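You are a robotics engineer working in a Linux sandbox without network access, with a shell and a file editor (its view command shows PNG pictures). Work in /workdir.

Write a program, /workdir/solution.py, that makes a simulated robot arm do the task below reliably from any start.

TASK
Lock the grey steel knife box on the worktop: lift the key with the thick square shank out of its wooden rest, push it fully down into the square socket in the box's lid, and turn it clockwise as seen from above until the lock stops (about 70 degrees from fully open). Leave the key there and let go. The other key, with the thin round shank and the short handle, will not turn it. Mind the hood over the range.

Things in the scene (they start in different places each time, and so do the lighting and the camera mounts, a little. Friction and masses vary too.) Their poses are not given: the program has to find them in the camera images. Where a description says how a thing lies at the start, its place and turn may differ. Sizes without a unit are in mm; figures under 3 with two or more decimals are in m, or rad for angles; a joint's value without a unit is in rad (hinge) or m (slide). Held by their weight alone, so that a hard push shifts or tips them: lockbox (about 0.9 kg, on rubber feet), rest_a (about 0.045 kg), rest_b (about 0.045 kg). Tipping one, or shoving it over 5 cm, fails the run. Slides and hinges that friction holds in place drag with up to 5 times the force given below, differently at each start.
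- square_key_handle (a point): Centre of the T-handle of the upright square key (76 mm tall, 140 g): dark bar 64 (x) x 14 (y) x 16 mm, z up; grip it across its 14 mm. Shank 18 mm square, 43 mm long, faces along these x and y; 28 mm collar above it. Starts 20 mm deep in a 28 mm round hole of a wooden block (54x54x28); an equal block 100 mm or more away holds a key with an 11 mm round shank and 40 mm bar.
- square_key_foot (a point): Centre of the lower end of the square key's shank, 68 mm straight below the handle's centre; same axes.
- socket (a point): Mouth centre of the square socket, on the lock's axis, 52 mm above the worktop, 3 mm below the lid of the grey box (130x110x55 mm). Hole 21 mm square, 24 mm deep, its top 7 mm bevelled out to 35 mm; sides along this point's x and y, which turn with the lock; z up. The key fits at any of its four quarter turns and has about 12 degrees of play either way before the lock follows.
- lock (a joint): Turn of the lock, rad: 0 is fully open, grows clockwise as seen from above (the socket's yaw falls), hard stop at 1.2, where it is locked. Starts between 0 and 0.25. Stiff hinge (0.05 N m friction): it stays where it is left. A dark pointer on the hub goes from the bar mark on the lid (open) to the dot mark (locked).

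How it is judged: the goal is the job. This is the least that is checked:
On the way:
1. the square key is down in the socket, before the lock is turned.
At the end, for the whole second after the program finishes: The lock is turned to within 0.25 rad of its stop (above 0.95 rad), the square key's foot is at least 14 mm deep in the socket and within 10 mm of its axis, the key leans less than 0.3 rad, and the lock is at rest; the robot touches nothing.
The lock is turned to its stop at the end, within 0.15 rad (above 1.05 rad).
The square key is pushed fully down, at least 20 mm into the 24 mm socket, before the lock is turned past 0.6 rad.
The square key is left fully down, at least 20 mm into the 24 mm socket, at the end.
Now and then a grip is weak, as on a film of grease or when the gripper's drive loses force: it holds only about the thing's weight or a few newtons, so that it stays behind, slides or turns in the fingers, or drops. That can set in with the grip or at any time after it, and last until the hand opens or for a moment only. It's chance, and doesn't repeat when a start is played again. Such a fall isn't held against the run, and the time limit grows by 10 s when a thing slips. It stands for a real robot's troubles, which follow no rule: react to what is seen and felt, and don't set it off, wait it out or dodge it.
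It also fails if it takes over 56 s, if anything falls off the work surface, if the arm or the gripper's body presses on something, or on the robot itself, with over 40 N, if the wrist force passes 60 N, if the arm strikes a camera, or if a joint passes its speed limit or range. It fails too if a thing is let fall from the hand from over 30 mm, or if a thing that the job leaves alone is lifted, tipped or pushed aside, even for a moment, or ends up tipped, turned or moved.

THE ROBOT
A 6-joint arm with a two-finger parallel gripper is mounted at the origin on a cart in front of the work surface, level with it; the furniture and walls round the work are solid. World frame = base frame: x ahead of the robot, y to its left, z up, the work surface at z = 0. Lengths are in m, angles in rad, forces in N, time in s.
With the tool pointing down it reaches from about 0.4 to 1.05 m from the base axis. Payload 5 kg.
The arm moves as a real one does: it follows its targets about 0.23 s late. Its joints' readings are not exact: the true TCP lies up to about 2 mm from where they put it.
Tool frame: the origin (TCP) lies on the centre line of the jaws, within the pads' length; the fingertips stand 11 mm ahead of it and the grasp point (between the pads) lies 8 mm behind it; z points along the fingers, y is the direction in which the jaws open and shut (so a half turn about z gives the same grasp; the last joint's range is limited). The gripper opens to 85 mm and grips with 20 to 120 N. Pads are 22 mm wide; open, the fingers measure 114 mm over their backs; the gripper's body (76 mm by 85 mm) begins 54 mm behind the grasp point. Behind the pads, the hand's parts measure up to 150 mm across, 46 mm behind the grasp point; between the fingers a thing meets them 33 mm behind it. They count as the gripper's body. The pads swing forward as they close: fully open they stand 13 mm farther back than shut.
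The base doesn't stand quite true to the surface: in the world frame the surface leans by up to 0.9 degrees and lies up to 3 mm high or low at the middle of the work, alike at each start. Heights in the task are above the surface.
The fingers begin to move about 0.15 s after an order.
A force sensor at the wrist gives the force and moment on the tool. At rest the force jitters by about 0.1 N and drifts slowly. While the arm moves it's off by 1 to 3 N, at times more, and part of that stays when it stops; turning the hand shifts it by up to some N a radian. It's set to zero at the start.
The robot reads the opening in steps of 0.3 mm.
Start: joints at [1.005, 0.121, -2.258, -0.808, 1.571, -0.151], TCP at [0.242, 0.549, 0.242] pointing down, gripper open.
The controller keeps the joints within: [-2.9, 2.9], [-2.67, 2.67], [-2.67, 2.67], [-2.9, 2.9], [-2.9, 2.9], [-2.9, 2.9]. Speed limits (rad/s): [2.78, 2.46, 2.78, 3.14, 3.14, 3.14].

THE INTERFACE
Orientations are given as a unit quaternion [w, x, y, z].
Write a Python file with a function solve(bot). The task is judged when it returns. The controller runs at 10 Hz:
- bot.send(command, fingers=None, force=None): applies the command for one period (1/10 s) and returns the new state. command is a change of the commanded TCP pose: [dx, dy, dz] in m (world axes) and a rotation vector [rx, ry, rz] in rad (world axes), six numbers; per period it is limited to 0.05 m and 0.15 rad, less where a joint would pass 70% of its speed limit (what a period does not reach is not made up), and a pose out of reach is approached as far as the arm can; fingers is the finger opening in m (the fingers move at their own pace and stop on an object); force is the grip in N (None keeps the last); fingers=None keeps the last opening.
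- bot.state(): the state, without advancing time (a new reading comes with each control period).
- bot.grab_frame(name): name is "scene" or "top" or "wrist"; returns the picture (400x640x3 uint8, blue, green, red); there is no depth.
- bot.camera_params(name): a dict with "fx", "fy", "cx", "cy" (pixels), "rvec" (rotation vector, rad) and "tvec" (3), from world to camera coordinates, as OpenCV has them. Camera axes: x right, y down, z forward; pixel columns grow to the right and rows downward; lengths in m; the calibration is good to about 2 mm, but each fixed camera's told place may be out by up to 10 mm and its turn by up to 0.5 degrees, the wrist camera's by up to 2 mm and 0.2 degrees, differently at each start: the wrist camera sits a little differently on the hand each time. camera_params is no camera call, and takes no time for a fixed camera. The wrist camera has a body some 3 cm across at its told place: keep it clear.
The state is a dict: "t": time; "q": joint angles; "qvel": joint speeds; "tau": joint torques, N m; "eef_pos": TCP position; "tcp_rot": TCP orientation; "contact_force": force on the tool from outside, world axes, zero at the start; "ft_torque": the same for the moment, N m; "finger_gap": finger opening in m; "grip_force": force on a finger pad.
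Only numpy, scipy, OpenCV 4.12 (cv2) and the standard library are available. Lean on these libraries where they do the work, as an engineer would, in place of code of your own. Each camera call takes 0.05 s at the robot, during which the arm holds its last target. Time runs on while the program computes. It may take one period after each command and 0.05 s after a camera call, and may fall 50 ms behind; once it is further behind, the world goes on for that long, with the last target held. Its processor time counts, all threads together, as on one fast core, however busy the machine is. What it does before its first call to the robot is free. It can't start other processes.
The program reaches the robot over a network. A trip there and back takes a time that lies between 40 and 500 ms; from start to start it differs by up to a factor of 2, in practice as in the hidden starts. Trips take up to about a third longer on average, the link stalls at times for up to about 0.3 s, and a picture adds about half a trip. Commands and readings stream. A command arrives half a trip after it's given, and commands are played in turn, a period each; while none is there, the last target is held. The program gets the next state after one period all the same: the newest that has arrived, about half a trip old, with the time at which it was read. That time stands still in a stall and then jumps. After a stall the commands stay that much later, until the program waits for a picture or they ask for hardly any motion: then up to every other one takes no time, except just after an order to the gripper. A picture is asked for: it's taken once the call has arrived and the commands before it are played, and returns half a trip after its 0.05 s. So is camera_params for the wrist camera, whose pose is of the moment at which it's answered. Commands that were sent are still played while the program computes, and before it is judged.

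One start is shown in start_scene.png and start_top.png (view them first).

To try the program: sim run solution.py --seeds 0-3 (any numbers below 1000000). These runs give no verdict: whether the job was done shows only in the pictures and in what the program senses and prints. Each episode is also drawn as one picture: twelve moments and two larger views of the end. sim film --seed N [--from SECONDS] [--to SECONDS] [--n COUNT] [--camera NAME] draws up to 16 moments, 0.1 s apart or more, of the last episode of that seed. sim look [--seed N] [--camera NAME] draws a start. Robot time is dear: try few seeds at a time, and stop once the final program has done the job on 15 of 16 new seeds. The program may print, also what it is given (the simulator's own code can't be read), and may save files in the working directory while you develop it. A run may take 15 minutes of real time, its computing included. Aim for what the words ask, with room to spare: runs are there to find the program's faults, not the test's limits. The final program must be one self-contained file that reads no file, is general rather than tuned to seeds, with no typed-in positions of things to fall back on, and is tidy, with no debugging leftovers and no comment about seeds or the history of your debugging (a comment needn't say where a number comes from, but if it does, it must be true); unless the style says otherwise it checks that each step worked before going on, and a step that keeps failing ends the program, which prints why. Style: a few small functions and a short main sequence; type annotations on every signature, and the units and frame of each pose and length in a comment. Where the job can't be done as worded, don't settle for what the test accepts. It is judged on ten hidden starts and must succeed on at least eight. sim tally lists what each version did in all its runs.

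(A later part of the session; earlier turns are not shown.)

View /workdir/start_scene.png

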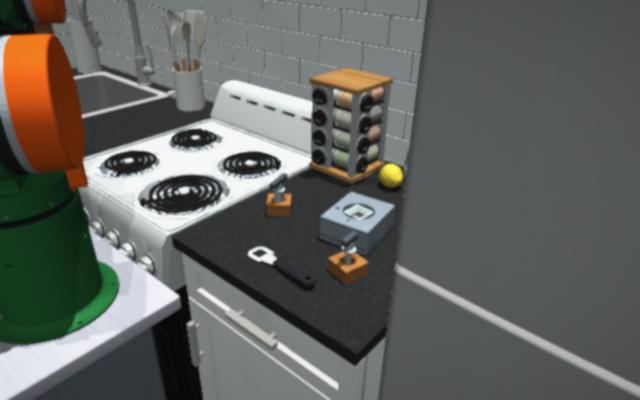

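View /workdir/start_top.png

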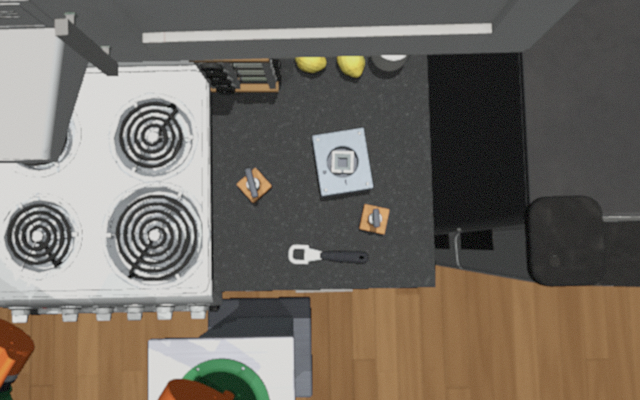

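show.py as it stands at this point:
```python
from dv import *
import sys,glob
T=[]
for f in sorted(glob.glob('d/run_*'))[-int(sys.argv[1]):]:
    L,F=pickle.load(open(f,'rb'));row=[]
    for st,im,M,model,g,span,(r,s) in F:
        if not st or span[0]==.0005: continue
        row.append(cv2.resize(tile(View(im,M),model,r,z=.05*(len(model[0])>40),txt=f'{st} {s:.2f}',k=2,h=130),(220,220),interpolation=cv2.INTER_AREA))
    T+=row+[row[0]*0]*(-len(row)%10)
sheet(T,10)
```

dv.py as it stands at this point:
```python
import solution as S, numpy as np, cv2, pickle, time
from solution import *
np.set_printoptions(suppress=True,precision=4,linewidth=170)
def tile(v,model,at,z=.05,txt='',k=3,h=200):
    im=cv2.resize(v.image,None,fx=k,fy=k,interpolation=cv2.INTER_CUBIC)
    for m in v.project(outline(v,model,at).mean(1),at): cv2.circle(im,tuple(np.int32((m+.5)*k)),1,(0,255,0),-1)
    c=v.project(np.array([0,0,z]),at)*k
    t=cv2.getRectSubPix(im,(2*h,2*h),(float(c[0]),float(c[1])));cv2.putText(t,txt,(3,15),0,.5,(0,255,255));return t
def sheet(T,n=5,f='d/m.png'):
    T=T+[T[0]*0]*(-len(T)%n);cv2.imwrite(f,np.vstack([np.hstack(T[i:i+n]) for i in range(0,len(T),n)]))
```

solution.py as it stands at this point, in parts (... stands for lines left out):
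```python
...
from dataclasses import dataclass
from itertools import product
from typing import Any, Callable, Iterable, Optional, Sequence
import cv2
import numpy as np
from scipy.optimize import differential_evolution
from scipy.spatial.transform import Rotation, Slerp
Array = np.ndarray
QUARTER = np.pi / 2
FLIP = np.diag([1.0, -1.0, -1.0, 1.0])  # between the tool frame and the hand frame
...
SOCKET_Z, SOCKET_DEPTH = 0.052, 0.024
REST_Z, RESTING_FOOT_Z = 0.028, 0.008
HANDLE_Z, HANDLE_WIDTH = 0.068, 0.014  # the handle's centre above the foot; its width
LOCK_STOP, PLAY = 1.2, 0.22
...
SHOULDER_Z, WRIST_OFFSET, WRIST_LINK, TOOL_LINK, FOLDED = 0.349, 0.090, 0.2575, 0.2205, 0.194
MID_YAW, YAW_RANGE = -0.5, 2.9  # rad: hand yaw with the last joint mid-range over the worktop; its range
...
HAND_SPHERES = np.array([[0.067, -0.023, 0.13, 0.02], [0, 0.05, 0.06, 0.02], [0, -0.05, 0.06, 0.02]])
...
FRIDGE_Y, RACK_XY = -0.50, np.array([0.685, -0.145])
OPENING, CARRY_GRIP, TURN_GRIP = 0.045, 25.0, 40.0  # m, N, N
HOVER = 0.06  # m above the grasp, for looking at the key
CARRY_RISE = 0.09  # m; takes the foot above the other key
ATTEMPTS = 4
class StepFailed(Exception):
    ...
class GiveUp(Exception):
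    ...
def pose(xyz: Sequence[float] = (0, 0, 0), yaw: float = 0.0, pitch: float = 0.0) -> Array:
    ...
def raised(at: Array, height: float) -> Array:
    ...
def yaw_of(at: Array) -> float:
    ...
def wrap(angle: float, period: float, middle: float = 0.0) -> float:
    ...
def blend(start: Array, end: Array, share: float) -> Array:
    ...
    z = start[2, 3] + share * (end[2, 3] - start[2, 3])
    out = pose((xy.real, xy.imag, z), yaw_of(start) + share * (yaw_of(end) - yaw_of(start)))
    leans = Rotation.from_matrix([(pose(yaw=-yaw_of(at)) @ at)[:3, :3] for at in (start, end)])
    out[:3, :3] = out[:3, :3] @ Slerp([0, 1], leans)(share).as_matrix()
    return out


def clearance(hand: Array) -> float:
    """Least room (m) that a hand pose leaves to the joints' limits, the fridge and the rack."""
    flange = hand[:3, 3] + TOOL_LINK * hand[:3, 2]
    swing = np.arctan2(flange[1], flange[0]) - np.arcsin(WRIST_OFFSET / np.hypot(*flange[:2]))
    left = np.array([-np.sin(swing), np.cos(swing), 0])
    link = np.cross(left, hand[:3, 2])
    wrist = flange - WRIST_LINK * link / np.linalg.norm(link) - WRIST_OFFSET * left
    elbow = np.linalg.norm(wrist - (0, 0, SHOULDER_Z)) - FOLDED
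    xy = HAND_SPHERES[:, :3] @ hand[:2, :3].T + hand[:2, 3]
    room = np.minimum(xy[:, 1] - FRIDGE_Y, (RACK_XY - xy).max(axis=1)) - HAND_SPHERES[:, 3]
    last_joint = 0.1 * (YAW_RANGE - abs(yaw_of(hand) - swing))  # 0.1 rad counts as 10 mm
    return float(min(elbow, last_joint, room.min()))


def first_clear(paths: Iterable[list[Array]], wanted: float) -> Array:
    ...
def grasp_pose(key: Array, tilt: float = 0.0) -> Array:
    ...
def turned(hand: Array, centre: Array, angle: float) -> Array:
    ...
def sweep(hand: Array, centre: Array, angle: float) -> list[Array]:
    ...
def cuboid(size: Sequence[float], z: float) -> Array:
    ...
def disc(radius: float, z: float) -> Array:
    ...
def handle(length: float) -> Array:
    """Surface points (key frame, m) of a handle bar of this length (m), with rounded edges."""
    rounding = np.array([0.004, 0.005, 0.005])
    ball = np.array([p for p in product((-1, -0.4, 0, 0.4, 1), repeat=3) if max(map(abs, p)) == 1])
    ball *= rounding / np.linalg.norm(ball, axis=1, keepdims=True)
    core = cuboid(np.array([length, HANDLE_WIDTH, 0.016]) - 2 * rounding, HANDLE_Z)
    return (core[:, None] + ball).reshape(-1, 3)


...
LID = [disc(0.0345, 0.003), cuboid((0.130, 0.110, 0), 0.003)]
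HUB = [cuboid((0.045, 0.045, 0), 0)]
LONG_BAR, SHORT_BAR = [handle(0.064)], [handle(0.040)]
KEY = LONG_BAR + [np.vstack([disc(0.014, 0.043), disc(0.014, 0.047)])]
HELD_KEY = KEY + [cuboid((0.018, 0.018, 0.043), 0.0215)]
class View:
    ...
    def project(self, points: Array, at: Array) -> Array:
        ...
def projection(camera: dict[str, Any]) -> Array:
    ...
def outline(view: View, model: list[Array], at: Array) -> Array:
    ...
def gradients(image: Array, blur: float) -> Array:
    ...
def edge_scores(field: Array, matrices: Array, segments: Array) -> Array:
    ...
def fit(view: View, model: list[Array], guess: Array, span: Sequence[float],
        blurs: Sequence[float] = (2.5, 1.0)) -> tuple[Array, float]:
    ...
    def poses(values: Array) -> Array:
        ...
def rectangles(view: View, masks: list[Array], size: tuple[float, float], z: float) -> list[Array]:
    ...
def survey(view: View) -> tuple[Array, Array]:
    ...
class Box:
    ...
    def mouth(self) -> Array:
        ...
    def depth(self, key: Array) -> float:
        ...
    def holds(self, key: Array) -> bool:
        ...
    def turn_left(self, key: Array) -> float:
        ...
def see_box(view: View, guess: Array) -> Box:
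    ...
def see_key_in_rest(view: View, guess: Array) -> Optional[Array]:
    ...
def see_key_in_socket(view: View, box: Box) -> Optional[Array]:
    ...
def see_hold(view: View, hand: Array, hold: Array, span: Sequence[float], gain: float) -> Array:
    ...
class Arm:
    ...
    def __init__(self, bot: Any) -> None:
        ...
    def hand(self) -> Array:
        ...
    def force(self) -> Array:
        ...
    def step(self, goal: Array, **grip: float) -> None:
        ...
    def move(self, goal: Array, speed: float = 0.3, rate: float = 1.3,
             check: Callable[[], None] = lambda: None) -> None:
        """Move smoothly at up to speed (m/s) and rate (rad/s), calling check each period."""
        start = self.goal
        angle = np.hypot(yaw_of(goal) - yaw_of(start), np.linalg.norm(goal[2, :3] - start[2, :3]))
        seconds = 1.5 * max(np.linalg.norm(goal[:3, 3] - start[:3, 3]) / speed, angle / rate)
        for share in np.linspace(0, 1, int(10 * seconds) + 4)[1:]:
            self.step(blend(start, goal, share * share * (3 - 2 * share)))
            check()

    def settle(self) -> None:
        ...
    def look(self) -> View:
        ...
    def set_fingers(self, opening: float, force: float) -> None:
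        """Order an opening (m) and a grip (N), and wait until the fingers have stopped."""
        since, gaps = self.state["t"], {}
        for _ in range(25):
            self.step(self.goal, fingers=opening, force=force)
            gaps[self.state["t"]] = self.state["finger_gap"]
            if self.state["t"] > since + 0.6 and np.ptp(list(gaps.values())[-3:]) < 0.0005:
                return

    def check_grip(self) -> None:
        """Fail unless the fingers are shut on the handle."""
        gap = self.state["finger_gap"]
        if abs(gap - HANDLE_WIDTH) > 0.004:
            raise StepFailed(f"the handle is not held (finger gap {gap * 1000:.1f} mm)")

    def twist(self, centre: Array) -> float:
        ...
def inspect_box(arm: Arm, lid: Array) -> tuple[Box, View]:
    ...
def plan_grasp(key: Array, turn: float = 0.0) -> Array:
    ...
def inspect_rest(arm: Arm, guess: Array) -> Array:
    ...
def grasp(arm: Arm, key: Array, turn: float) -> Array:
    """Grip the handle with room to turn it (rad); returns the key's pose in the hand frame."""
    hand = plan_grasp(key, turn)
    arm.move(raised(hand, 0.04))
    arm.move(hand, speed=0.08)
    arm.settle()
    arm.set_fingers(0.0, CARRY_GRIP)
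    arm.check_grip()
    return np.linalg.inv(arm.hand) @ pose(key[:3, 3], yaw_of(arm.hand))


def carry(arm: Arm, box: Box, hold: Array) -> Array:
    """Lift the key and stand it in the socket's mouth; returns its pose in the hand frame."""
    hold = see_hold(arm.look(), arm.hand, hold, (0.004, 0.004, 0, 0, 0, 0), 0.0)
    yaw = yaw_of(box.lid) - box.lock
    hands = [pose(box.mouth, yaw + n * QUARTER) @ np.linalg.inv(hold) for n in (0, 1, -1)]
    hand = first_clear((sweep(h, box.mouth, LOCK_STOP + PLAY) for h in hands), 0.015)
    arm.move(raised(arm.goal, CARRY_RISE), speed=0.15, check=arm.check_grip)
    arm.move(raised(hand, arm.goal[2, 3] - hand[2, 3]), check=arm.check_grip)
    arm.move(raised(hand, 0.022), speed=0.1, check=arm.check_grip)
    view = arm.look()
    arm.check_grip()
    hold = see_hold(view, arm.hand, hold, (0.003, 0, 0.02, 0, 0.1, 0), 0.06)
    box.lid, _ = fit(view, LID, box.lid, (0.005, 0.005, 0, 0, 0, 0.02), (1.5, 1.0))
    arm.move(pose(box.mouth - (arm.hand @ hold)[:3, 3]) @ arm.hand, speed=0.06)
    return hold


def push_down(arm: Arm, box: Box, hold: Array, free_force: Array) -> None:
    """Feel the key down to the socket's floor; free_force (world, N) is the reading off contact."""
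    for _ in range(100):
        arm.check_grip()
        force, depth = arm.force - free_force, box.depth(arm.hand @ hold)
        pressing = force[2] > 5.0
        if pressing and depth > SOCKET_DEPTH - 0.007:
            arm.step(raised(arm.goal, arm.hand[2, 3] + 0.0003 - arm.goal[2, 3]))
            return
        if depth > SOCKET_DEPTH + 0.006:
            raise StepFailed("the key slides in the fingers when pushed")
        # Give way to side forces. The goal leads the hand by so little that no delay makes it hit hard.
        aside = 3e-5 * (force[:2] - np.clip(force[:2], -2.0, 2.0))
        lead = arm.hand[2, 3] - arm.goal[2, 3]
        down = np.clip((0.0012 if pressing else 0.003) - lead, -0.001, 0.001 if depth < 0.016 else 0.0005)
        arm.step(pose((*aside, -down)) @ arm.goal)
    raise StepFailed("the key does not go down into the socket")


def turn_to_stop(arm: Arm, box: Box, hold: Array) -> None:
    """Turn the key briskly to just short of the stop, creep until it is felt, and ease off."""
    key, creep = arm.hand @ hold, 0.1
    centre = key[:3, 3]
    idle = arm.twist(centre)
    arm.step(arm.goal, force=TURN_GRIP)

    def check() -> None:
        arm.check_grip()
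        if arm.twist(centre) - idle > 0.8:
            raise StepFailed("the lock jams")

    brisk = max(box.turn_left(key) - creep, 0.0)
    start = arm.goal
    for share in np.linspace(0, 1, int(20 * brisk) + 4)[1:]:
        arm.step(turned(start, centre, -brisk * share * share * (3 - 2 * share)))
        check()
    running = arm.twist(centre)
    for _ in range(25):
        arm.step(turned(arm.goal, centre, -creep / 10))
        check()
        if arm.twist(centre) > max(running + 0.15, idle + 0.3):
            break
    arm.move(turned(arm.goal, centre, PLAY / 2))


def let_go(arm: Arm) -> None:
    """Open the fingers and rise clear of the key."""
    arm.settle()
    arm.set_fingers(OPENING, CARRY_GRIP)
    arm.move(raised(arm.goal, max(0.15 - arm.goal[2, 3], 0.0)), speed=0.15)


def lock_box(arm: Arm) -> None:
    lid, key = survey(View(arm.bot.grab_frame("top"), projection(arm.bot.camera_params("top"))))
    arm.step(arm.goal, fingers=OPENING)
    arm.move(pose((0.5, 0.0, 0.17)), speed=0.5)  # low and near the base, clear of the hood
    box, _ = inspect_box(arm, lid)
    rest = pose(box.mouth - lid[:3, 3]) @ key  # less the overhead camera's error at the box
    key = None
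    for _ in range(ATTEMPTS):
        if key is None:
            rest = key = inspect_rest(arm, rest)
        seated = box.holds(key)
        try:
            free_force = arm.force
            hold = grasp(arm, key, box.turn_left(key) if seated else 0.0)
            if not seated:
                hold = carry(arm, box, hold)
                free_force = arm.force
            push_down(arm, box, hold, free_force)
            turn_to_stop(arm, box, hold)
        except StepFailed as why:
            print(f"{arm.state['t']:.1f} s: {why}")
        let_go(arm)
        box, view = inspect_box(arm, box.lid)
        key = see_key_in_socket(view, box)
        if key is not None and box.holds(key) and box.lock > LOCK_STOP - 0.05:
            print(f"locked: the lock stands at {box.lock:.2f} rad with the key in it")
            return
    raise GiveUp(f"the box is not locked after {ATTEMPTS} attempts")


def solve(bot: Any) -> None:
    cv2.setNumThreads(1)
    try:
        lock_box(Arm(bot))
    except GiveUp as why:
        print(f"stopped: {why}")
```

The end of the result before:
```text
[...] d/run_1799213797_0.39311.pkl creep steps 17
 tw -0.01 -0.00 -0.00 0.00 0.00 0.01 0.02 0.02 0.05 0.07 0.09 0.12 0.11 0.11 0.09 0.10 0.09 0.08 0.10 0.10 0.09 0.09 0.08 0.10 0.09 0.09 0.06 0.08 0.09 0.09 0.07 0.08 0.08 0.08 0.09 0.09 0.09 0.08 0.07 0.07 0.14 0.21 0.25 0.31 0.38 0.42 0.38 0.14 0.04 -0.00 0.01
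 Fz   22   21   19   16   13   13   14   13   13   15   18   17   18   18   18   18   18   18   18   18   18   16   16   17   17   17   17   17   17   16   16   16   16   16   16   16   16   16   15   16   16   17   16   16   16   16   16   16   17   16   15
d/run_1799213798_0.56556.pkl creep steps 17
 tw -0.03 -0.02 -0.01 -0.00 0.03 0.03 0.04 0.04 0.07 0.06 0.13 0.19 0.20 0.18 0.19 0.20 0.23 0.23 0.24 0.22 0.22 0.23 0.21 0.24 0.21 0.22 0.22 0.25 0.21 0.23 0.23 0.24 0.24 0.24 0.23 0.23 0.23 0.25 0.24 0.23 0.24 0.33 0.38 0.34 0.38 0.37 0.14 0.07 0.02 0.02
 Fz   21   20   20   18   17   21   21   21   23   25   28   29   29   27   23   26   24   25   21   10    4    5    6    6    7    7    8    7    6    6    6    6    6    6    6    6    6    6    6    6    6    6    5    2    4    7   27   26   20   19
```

```bash
cd /workdir; python - <<'E'
s=open('solution.py').read()
def rep(a,b):
    global s
    assert s.count(a)==1,a
    s=s.replace(a,b)
rep("np.array([0.004, 0.005, 0.005])","np.array([0.0045, 0.005, 0.005])")
rep("depth > SOCKET_DEPTH + 0.006","depth > SOCKET_DEPTH + 0.009")
rep('''wait until the fingers have stopped."""
        since, gaps = self.state["t"], {}
''','''wait until the fingers have moved and stopped."""
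        before, gaps = self.state["finger_gap"], {}
''')
rep('''            gaps[self.state["t"]] = self.state["finger_gap"]
            if self.state["t"] > since + 0.6 and np.ptp(list(gaps.values())[-3:]) < 0.0005:
''','''            gap = gaps[self.state["t"]] = self.state["finger_gap"]  # a stalled link repeats readings
            if len(gaps) > 2 and abs(gap - before) > 0.005 and np.ptp(list(gaps.values())[-3:]) < 0.0005:
''')
rep("abs(gap - HANDLE_WIDTH) > 0.004","abs(gap - HANDLE_WIDTH) > 0.008")
rep('''    arm.check_grip()
    return np.linalg.inv(arm.hand)''','''    arm.check_grip()
    if arm.state["grip_force"] < CARRY_GRIP / 2:
        raise StepFailed(f"the grip is only {arm.state['grip_force']:.0f} N")
    return np.linalg.inv(arm.hand)''')
a=s.index("def turn_to_stop");b=s.index("def let_go")
s=s[:a]+'''def turn_to_stop(arm: Arm, box: Box, hold: Array) -> None:
    """Turn the key briskly to just short of the stop, creep until it is felt, and ease off."""
    start, key = arm.goal, arm.hand @ hold
    centre = key[:3, 3]
    idle = arm.twist(centre)

    def turn_to(angle: float) -> float:
        """Command this clockwise angle (rad) from the start; returns the moment felt (N m)."""
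        arm.step(turned(start, centre, -angle), force=TURN_GRIP)
        arm.check_grip()
        moment = arm.twist(centre) - idle
        if moment > 0.8:
            raise StepFailed("the lock jams")
        return moment

    brisk = max(box.turn_left(key) - 0.06, 0.0)
    running = [turn_to(brisk * share) for share in eased(1.3 * brisk)][-1]
    for creep in np.arange(0.008, 0.25, 0.008):
        if turn_to(brisk + creep) > max(running + 0.12, 0.27):
            break
    arm.move(turned(arm.goal, centre, PLAY / 2))


'''+s[b:]
rep('''def clearance(''','''def eased(seconds: float) -> Array:
    """Shares (to 1) of a smooth move, one per period, at most as fast as an even one lasting seconds."""
    share = np.linspace(0, 1, int(15 * seconds) + 4)[1:]
    return share * share * (3 - 2 * share)


def clearance(''')
rep('''        seconds = 1.5 * max(np.linalg.norm(goal[:3, 3] - start[:3, 3]) / speed, angle / rate)
        for share in np.linspace(0, 1, int(10 * seconds) + 4)[1:]:
            self.step(blend(start, goal, share * share * (3 - 2 * share)))
''','''        for share in eased(max(np.linalg.norm(goal[:3, 3] - start[:3, 3]) / speed, angle / rate)):
            self.step(blend(start, goal, share))
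''')
a=s.index("def lock_box");b=s.index("def solve")
s=s[:a]+'''def use_key(arm: Arm, box: Box, key: Array) -> None:
    """Take the key from where it stands, push it home and turn it."""
    seated, free_force = box.holds(key), arm.force
    hold = grasp(arm, key, box.turn_left(key) if seated else 0.0)
    if not seated:
        hold = aim(arm, box, carry(arm, box, hold))
        free_force = arm.force
    push_down(arm, box, hold, free_force)
    turn_to_stop(arm, box, hold)


def lock_box(arm: Arm) -> None:
    """Find the things, then use the key until the wrist camera shows the box locked."""
    lid, key = survey(View(arm.bot.grab_frame("top"), projection(arm.bot.camera_params("top"))))
    arm.step(arm.goal, fingers=OPENING)
    arm.move(pose((0.5, 0.0, 0.17)), speed=0.5)  # world: low and near the base, clear of the hood
    box, _ = inspect_box(arm, lid)
    key = in_rest = inspect_rest(arm, pose(box.mouth - lid[:3, 3]) @ key)  # less the overhead error
    for _ in range(ATTEMPTS):
        try:
            use_key(arm, box, key)
        except StepFailed as why:
            print(f"at {arm.state['t']:.1f} s: {why}")
        let_go(arm)
        box, view = inspect_box(arm, box.lid)
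        key = see_key_in_socket(view, box)
        if key is None:
            key = inspect_rest(arm, in_rest)
        elif box.holds(key) and box.lock > LOCK_STOP - 0.05:
            print(f"locked: the lock stands at {box.lock:.2f} rad with the key in it")
            return
    raise GiveUp(f"the box is not locked after {ATTEMPTS} attempts")


'''+s[b:]
rep('"""Lift the key and stand it in the socket\'s mouth; returns its pose in the hand frame."""','"""Lift the key and bring it squarely over the socket; returns its pose in the hand frame."""')
rep('''    arm.move(raised(hand, 0.022), speed=0.1, check=arm.check_grip)
    view = arm.look()
''','''    arm.move(raised(hand, 0.022), speed=0.1, check=arm.check_grip)
    return hold


def aim(arm: Arm, box: Box, hold: Array) -> Array:
    """See key and socket in one picture, bring the foot to the mouth, and return the hold as seen."""
    view = arm.look()
''')
rep('''def solve(bot: Any) -> None:
''','''def solve(bot: Any) -> None:
    """Do the job, or print why it cannot be done."""
''')
open('solution.py','w').write(s)
h=open('harness.txt').read().replace("'grasp','carry'","'grasp','carry','aim'");open('harness.txt','w').write(h)
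E
cat > emu.txt <<'E'

_E={'n':0,'phase':0};_step2=Arm.step
def _s2(self,goal,**k):
    st=_ST[0];z=self.hand[2,3]
    if _E['phase']==0:
        go={'stay':st=='carry' and goal[2,3]>self.goal[2,3]+1e-5,'slide':st=='carry' and goal[2,3]>self.goal[2,3]+1e-5,
            'hover':st=='aim','turn':st=='turn_to_stop' and sum(x[0]==st for x in _LOG)>12,
            'mid':st=='carry' and z>.15}[MODE]
        if go: _E.update(phase=1,z=z);k=dict(k,fingers=.026 if MODE=='turn' else .0165);print('emulated',MODE)
        if go and MODE in('stay','slide'):
            g=self.goal
            _step2(self,g,**k);[_step2(self,g) for _ in range(3)]
            for i in range(1,6):_step2(self,raised(g,i*(.0022 if MODE=='slide' else .007)))
            [_step2(self,self.goal) for _ in range(4)];_step2(self,self.goal,fingers=0);[_step2(self,self.goal) for _ in range(4)];_E['phase']=2;k={}
            if MODE=='slide':
                _E['off']=1;return
            return
    elif _E['phase']==1:
        _E['n']+=1
        if _E['n']==4 and MODE!='turn':k=dict(k,fingers=0.0);_E['phase']=2
    if _E.get('off'):
        if goal[2,3]<self.goal[2,3]: return
        _E['off']=0
    _step2(self,goal,**k)
Arm.step=_s2
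E
rm d/run_*; i=50; for m in stay slide hover turn; do i=$((i+1)); (cat solution.py harness.txt emu.txt; echo "MODE='$m'") > dev.py; sim run dev.py --seeds $i; done; python show.py 4
```

View /workdir/d/m.png

```text
seed 51: ran (39.33 s, 0.9 s of it while the program computed)
  peaks (forces smoothed over 0.04 s; joint_speed as a share of its limit): {'wrist_N': 24.06, 'joint_speed': 0.3}
  printed:
    5.0 inspect_box [ 0.5698 -0.2323  0.0469] yaw -0.170 lock 0.153
    6.9 inspect_rest [ 0.4283 -0.3818  0.0043] yaw -0.18
    9.3 grasp [  0.6   0.7 -63.7] tilt -0.000 yaw -0.18
    emulated stay
    at 11.7 s: the handle is not held (finger gap 0.0 mm)
    15.5 inspect_box [ 0.5704 -0.2313  0.0474] yaw -0.172 lock 0.150
    17.8 inspect_rest [ 0.4281 -0.3818  0.004 ] yaw -0.18
    20.3 grasp [  0.3   0.6 -64. ] tilt -0.000 yaw -0.18
    24.0 carry [  0.3   0.6 -64. ] tilt -0.000 yaw -0.32
    25.6 aim [  0.3   0.6 -64. ] tilt -0.000 yaw -0.32
    29.5 push_down depth 25.9 F [-4.7  3.  15.7]
    34.2 turn_to_stop twist med 0.18 max 0.48 Fmax [ 9. 10. 22.]
    37.6 inspect_box [ 0.5704 -0.2328  0.0465] yaw -0.173 lock 1.202
    locked: the lock stands at 1.20 rad with the key in it
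    scores 0.65 0.64 0.79 0.65 0.65 0.65 0.64 0.22 0.23 0.79 0.64 0.64 0.39 0.42 0.48 0.65 0.51 0.62 0.50
seed 51 drawn, picture: /workdir/pics/film_14_51.png
1 run
seed 52: stopped at 56.00 s: out of time (56.0 s, 0.86 s of it while the program computed)
  peaks (forces smoothed over 0.04 s; joint_speed as a share of its limit): {'wrist_N': 21.7, 'joint_speed': 0.39}
  printed:
    5.3 inspect_box [ 0.5463 -0.2707  0.0473] yaw -0.304 lock 0.211
    7.2 inspect_rest [ 0.4355 -0.1685  0.0006] yaw 0.04
    9.8 grasp [  3.6  -0.1 -64. ] tilt -0.050 yaw 0.04
    emulated slide
    14.8 carry [  3.6   0.4 -64. ] tilt -0.050 yaw -0.51
    15.9 aim [  8.6   0.4 -81.3] tilt -0.115 yaw -0.52
    21.8 push_down depth 32.4 F [-3.6  2.9 16.8]
    27.8 turn_to_stop twist med 0.22 max 0.25 Fmax [ 5.  4. 21.]
    31.0 inspect_box [ 0.5483 -0.2653  0.0463] yaw -0.107 lock -0.025
    33.9 grasp [ -0.2  -0.9 -64.9] tilt 0.001 yaw -1.78
    34.0 push_down depth 26.3 F [-2.3  1.5  6.4]
    39.2 turn_to_stop twist med 0.32 max 0.44 Fmax [ 3.  2. 12.]
    42.8 inspect_box [ 0.5476 -0.2631  0.0421] yaw 0.107 lock -0.123
    49.2 grasp [ -1.    0.7 -65.2] tilt 0.001 yaw 0.09
    49.4 push_down depth 22.5 F [-1.8  1.5  6.4]
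    54.0 turn_to_stop twist med 0.33 max 0.51 Fmax [3. 4. 9.]
    scores 0.64 0.64 0.77 0.59 0.59 0.15 0.37 0.52 0.30 0.49 0.59 0.51 0.32 0.41 0.57 0.50
seed 52 drawn, picture: /workdir/pics/film_15_52.png
1 run
seed 53: ran (32.38 s, 0.97 s of it while the program computed)
  peaks (forces smoothed over 0.04 s; joint_speed as a share of its limit): {'wrist_N': 17.42, 'joint_speed': 0.34}
  printed:
    5.5 inspect_box [ 0.6223 -0.3246  0.0479] yaw 0.254 lock 0.022
    7.8 inspect_rest [ 0.481  -0.3244  0.0045] yaw 0.87
    10.3 grasp [  0.1   0.1 -64.1] tilt 0.000 yaw 0.87
    13.7 carry [  0.2  -0.  -64.1] tilt 0.000 yaw 0.23
    emulated hover
    at 14.5 s: the handle is not held (finger gap 0.3 mm)
    17.2 inspect_box [ 0.6219 -0.3238  0.0484] yaw 0.254 lock 0.024
    20.1 grasp [  0.    0.5 -64.9] tilt 0.001 yaw 0.24
    22.0 push_down depth 28.0 F [-1.5  1.9 13.4]
    27.0 turn_to_stop twist med 0.10 max 0.27 Fmax [ 2.  6. 18.]
    30.8 inspect_box [ 0.6224 -0.3237  0.0483] yaw 0.249 lock 1.210
    locked: the lock stands at 1.21 rad with the key in it
    scores 0.62 0.57 0.73 0.61 0.61 0.59 0.48 0.54 0.44 0.60 0.47 0.50 0.40
seed 53 drawn, picture: /workdir/pics/film_16_53.png
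1 run
seed 54: ran (36.23 s, 0.92 s of it while the program computed)
  peaks (forces smoothed over 0.04 s; joint_speed as a share of its limit): {'wrist_N': 21.75, 'joint_speed': 0.3}
  printed:
    5.3 inspect_box [ 0.5207 -0.3399  0.0492] yaw 0.048 lock 0.215
    7.3 inspect_rest [ 0.4352 -0.2268  0.0025] yaw 0.70
    9.9 grasp [ -0.   -0.2 -63.9] tilt -0.000 yaw 0.70
    13.6 carry [ -0.5   0.9 -63.9] tilt -0.000 yaw -0.17
    15.0 aim [ -1.2   0.9 -63.7] tilt 0.022 yaw -0.17
    19.0 push_down depth 25.1 F [-6.4  3.6 15.5]
    emulated turn
    at 20.6 s: the handle is not held (finger gap 25.1 mm)
    23.9 inspect_box [ 0.5206 -0.3395  0.0474] yaw 0.038 lock 0.545
    27.0 grasp [ -0.4  -0.1 -65.4] tilt 0.002 yaw -0.60
    27.4 push_down depth 22.8 F [-2.  -0.  12.3]
    31.3 turn_to_stop twist med 0.14 max 0.27 Fmax [ 4.  4. 16.]
    34.6 inspect_box [ 0.5212 -0.3393  0.0485] yaw 0.001 lock 1.198
    locked: the lock stands at 1.20 rad with the key in it
    scores 0.63 0.63 0.76 0.62 0.67 0.42 0.48 0.47 0.62 0.49 0.63 0.48 0.63 0.49 0.60 0.50
seed 54 drawn, picture: /workdir/pics/film_17_54.png
1 run
```

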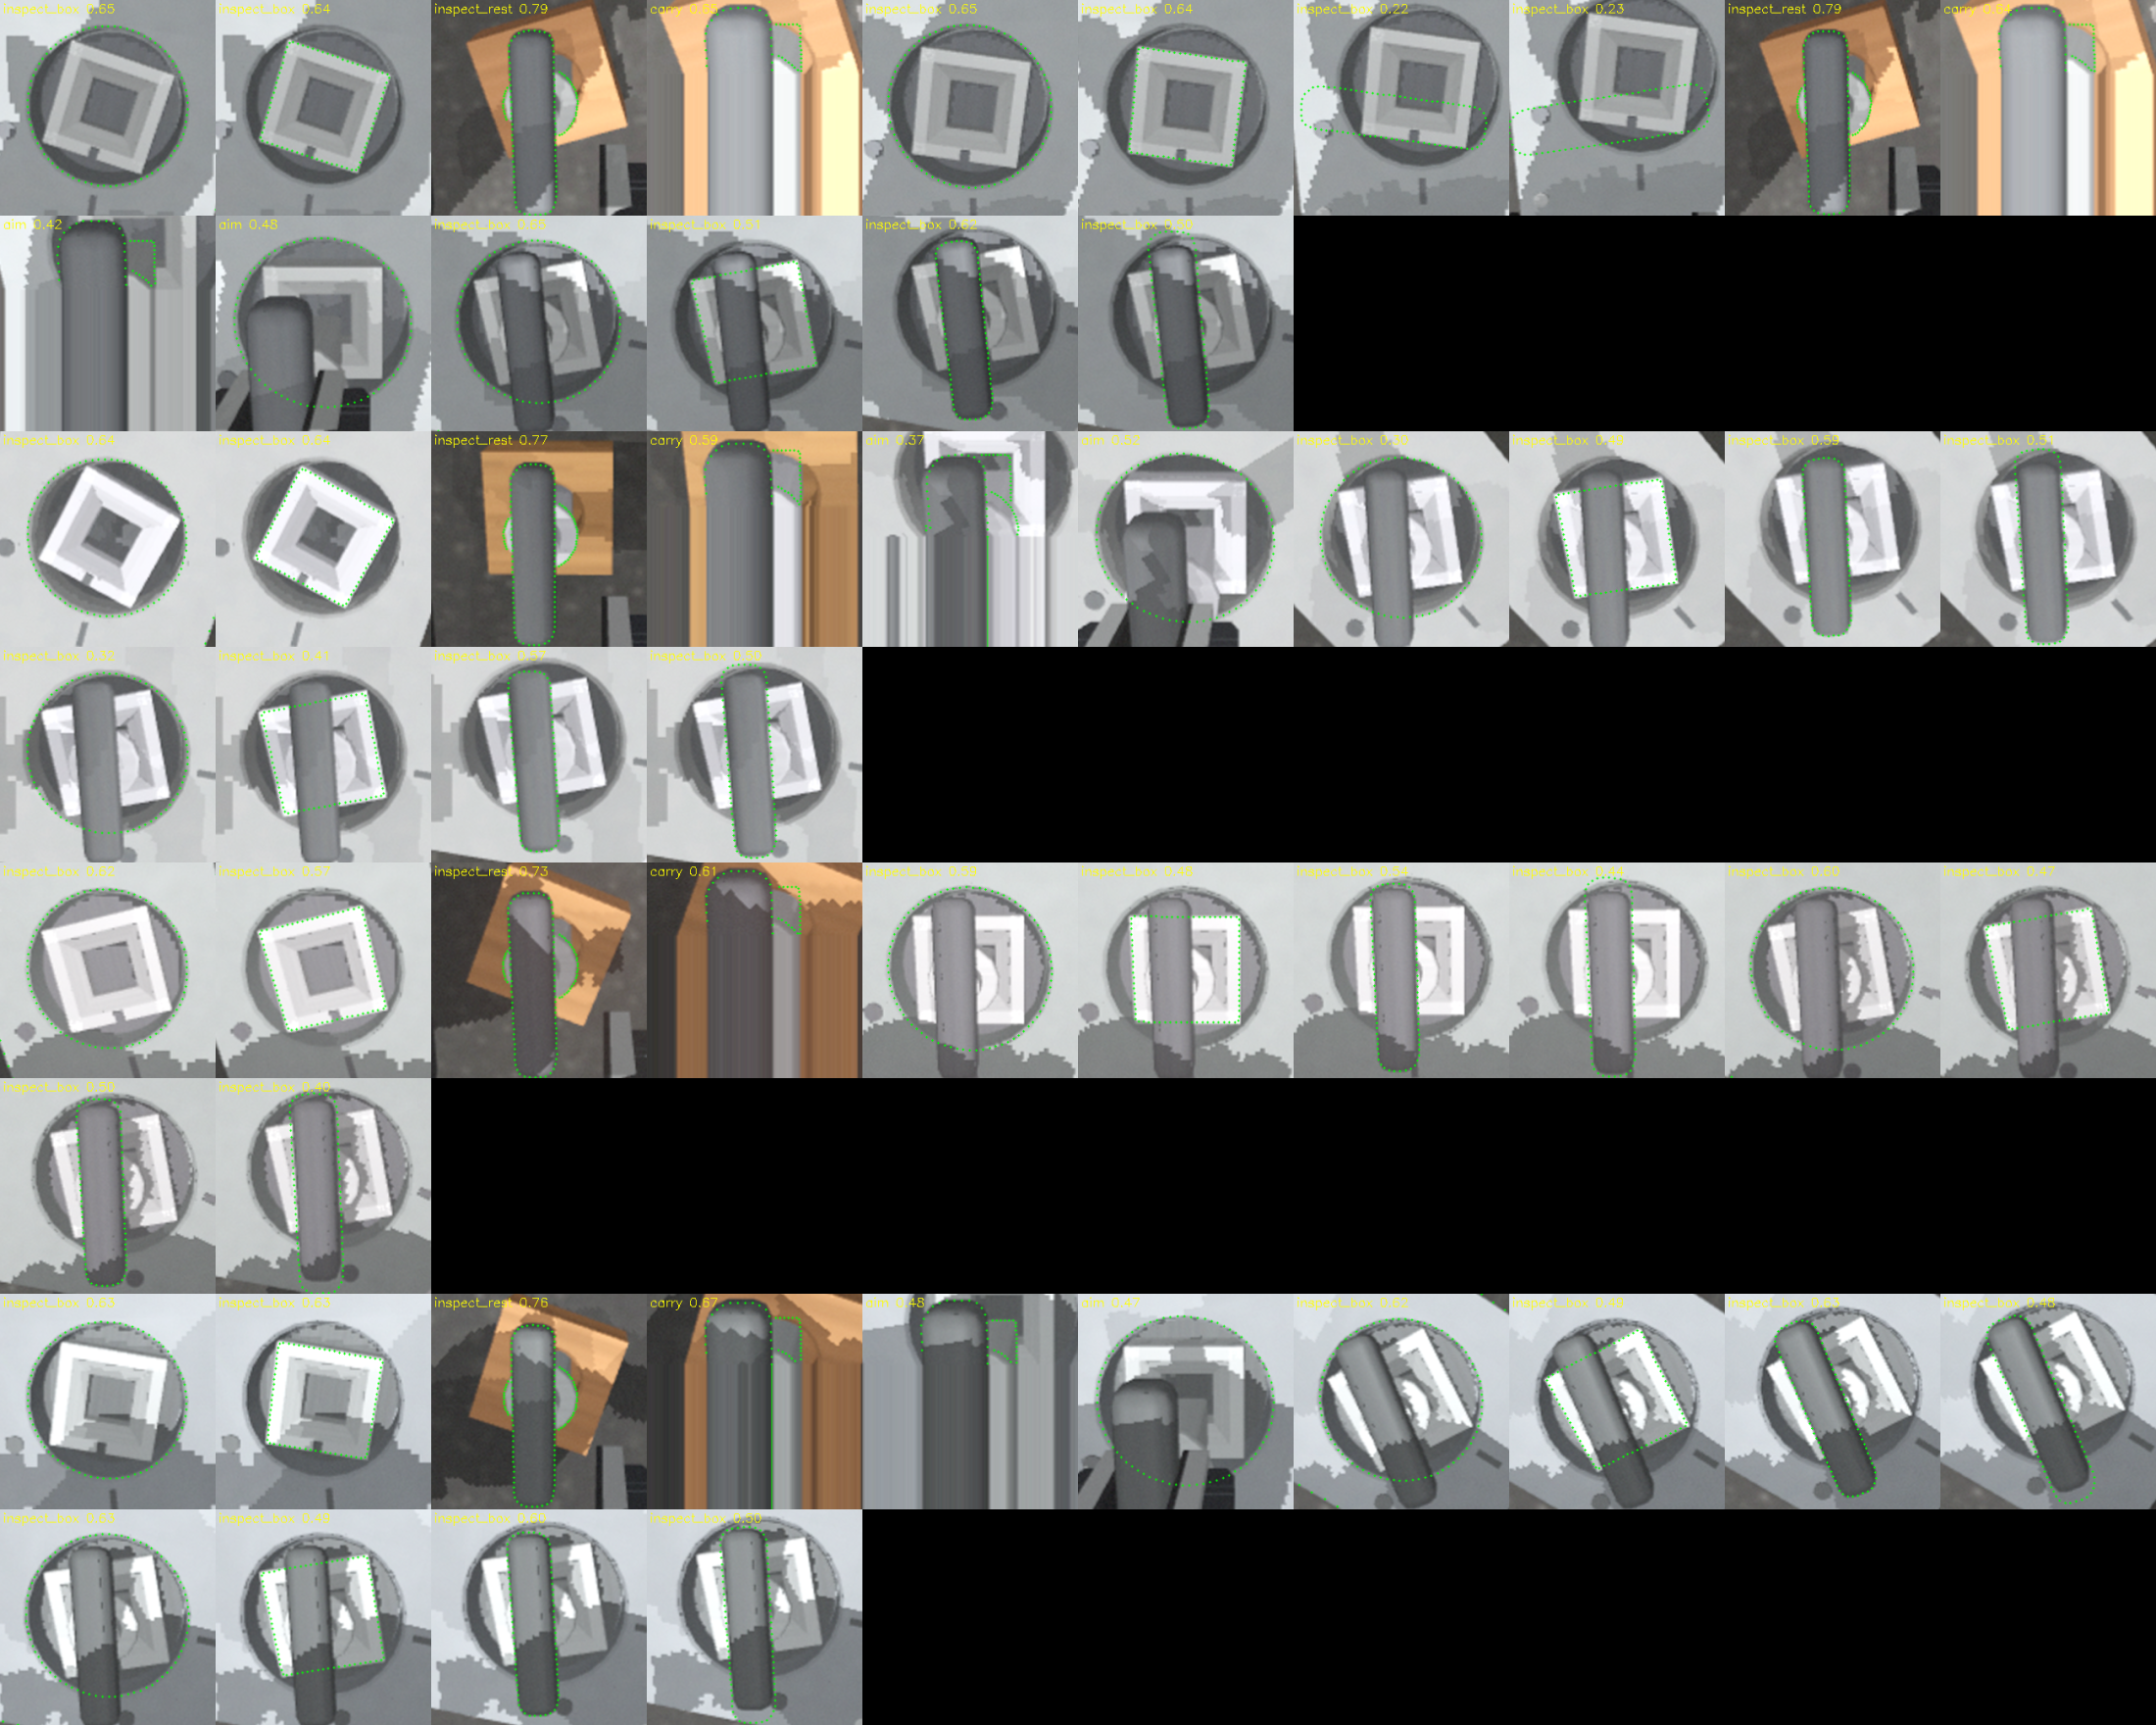

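```bash
cd /workdir; cat > t12.py <<'E'
from dv import *
import glob,sys
fs=sorted(glob.glob('d/run_*'))
for f in fs:
    L,F=pickle.load(open(f,'rb'));T=[x for x in L if x[0]=='turn_to_stop'][:56]
    print(f);print(' tw',' '.join(f'{x[3]:.2f}' for x in T[::2]));print(' Fz',' '.join(f'{x[1]["contact_force"][2]:4.0f}' for x in T[::2]));print(' dz',' '.join(f'{(x[1]["eef_pos"][2]-x[2][2,3])*1e3:4.1f}' for x in T[::2]))
    A=[x for x in F if x[0]=='aim']
    if A:
        st,im,M,model,g,span,(r,s)=A[1]
        for m in (HELD_KEY,KEY,LONG_BAR):
          for sp in((.0015,0,.02,0,0,0),(.003,0,.02,0,0,0),(0,0,.02,0,0,0)):
            k,s=fit(View(im,M),m,g,sp,(2,1));print(len(m),sp,(np.linalg.inv(g)@k)[:3,3]*1e3,round(s,2),round(fit(View(im,M),m,g,(.0005,.0005,0,0,0,0),(1,))[1],2))
E
OMP_NUM_THREADS=1 python t12.py
```

View /workdir/pics/film_15_52.png

```text
d/run_1799213918_0.49152.pkl
 tw 0.02 0.02 0.08 0.11 0.11 0.20 0.21 0.20 0.19 0.20 0.19 0.19 0.18 0.18 0.19 0.17 0.18 0.19 0.19 0.18 0.22 0.31 0.39 0.48 0.18 0.03 0.01 0.02
 Fz   20   21   17   19   17   17   18   16   17   17   17   16   15   15   15   14   14   15   15   14   14   14   15   14   15   15   14   15
 dz -0.5 -0.4 -0.4 -0.4 -0.4 -0.4 -0.4 -0.4 -0.4 -0.3 -0.4 -0.4 -0.4 -0.3 -0.3 -0.3 -0.3 -0.3 -0.3 -0.3 -0.3 -0.3 -0.3 -0.3 -0.3 -0.3 -0.3 -0.3
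3 (0.0015, 0, 0.02, 0, 0, 0) [ 1.2583 -0.      2.1563] 0.41 0.39
3 (0.003, 0, 0.02, 0, 0, 0) [ 1.256  -0.      2.1093] 0.41 0.39
3 (0, 0, 0.02, 0, 0, 0) [ 0.      0.     -2.3846] 0.4 0.39
2 (0.0015, 0, 0.02, 0, 0, 0) [ 1.3036 -0.      2.2397] 0.45 0.43
2 (0.003, 0, 0.02, 0, 0, 0) [1.3027 0.     2.236 ] 0.45 0.43
2 (0, 0, 0.02, 0, 0, 0) [ 0.      0.     -2.5194] 0.43 0.43
1 (0.0015, 0, 0.02, 0, 0, 0) [ 0.5315 -0.     -2.195 ] 0.58 0.54
1 (0.003, 0, 0.02, 0, 0, 0) [ 0.5432 -0.     -2.1984] 0.58 0.54
1 (0, 0, 0.02, 0, 0, 0) [-0.     -0.     -2.6121] 0.56 0.54
d/run_1799213981_0.59617.pkl
 tw 0.00 0.04 0.01 0.03 0.07 0.22 0.14 0.16 0.16 0.18 0.18 0.21 0.21 0.22 0.25 0.24 0.23 0.24 0.22 0.22 0.23 0.22 0.24 0.24 0.23 0.24 0.25 0.23
 Fz   21   13    8    6    4   -2   -6   -5   -5   -5   -5   -5   -4   -2   -0    3    5    6    6    6    6    6    6    6    6    6    6    6
 dz -0.4 -0.3 -0.2 -0.2 -0.2 -0.1  0.2  0.3  0.2  0.3  0.3  0.3  0.3  0.2  0.2  0.1  0.0  0.0  0.0  0.0  0.0  0.0 -0.0 -0.0 -0.0 -0.0 -0.0 -0.0
3 (0.0015, 0, 0.02, 0, 0, 0) [  0.248    0.     -11.8133] 0.36 0.15
3 (0.003, 0, 0.02, 0, 0, 0) [  0.2486  -0.     -11.8087] 0.36 0.15
3 (0, 0, 0.02, 0, 0, 0) [  0.      -0.     -12.5967] 0.35 0.15
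2 (0.0015, 0, 0.02, 0, 0, 0) [  0.7507  -0.     -11.6741] 0.43 0.22
2 (0.003, 0, 0.02, 0, 0, 0) [  0.7613   0.     -11.6482] 0.43 0.22
2 (0, 0, 0.02, 0, 0, 0) [  0.      -0.     -12.5936] 0.4 0.22
1 (0.0015, 0, 0.02, 0, 0, 0) [  0.74    -0.     -11.6612] 0.59 0.29
1 (0.003, 0, 0.02, 0, 0, 0) [  0.7467  -0.     -11.666 ] 0.59 0.29
1 (0, 0, 0.02, 0, 0, 0) [  0.       0.     -12.9664] 0.55 0.29
d/run_1799214026_0.58706.pkl
 tw -0.05 -0.03 -0.04 -0.04 -0.04 0.11 0.10 0.11 0.11 0.10 0.10 0.10 0.08 0.11 0.10 0.09 0.08 0.09 0.09 0.11 0.11 0.15 0.23 0.24 0.24 0.03 -0.01 -0.03
 Fz   18    6   -1   -1   -1   -1   -0   -0    1    2    3    4    4    4    4    4    4    5    4    4    4    4    4    3    1    1   -1   -1
 dz -0.5 -0.3 -0.0  0.8  0.9  1.0  1.0  1.0  1.0  0.9  0.9  0.8  0.8  0.8  0.7  0.6  0.6  0.6  0.6  0.5  0.6  0.5  0.5  0.5  0.5  0.5  0.5  0.5
d/run_1799214060_0.69353.pkl
 tw -0.04 -0.01 0.02 0.06 0.05 0.12 0.10 0.09 -0.05 -0.03 -0.02 -0.04 -0.04 -0.04 -0.02 -0.05 -0.03 -0.02 -0.04 -0.04 -0.06 -0.04 -0.04 0.10 0.12 0.13 0.14 0.14
 Fz   20   17   13   14   15   13   10   11   -0   -0    0    0   -0    0   -0    0   -0   -0    1   -0    7   -2   -1   -1   -1   -2   -1   -2
 dz -0.4 -0.4 -0.4 -0.3 -0.4 -0.4 -0.3 -0.3 -0.3 -0.3 -0.2 -0.3 -0.4 -0.5 -0.4 -2.6 -16.1 -27.8 -26.3 -14.8 -0.3  0.8  1.4  1.4  1.4  1.4  1.4  1.4
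3 (0.0015, 0, 0.02, 0, 0, 0) [ 0.6159  0.     -0.2993] 0.43 0.42
3 (0.003, 0, 0.02, 0, 0, 0) [ 0.627   0.     -0.2054] 0.43 0.42
3 (0, 0, 0.02, 0, 0, 0) [ 0.      0.     -1.9844] 0.41 0.42
2 (0.0015, 0, 0.02, 0, 0, 0) [ 0.7322  0.     -0.7816] 0.46 0.44
2 (0.003, 0, 0.02, 0, 0, 0) [ 0.7323  0.     -0.7808] 0.46 0.44
2 (0, 0, 0.02, 0, 0, 0) [ 0.      0.     -2.2402] 0.42 0.44
1 (0.0015, 0, 0.02, 0, 0, 0) [ 0.7682  0.     -0.75  ] 0.59 0.54
1 (0.003, 0, 0.02, 0, 0, 0) [ 0.7558  0.     -0.7487] 0.59 0.54
1 (0, 0, 0.02, 0, 0, 0) [ 0.      0.     -2.3981] 0.52 0.54
```

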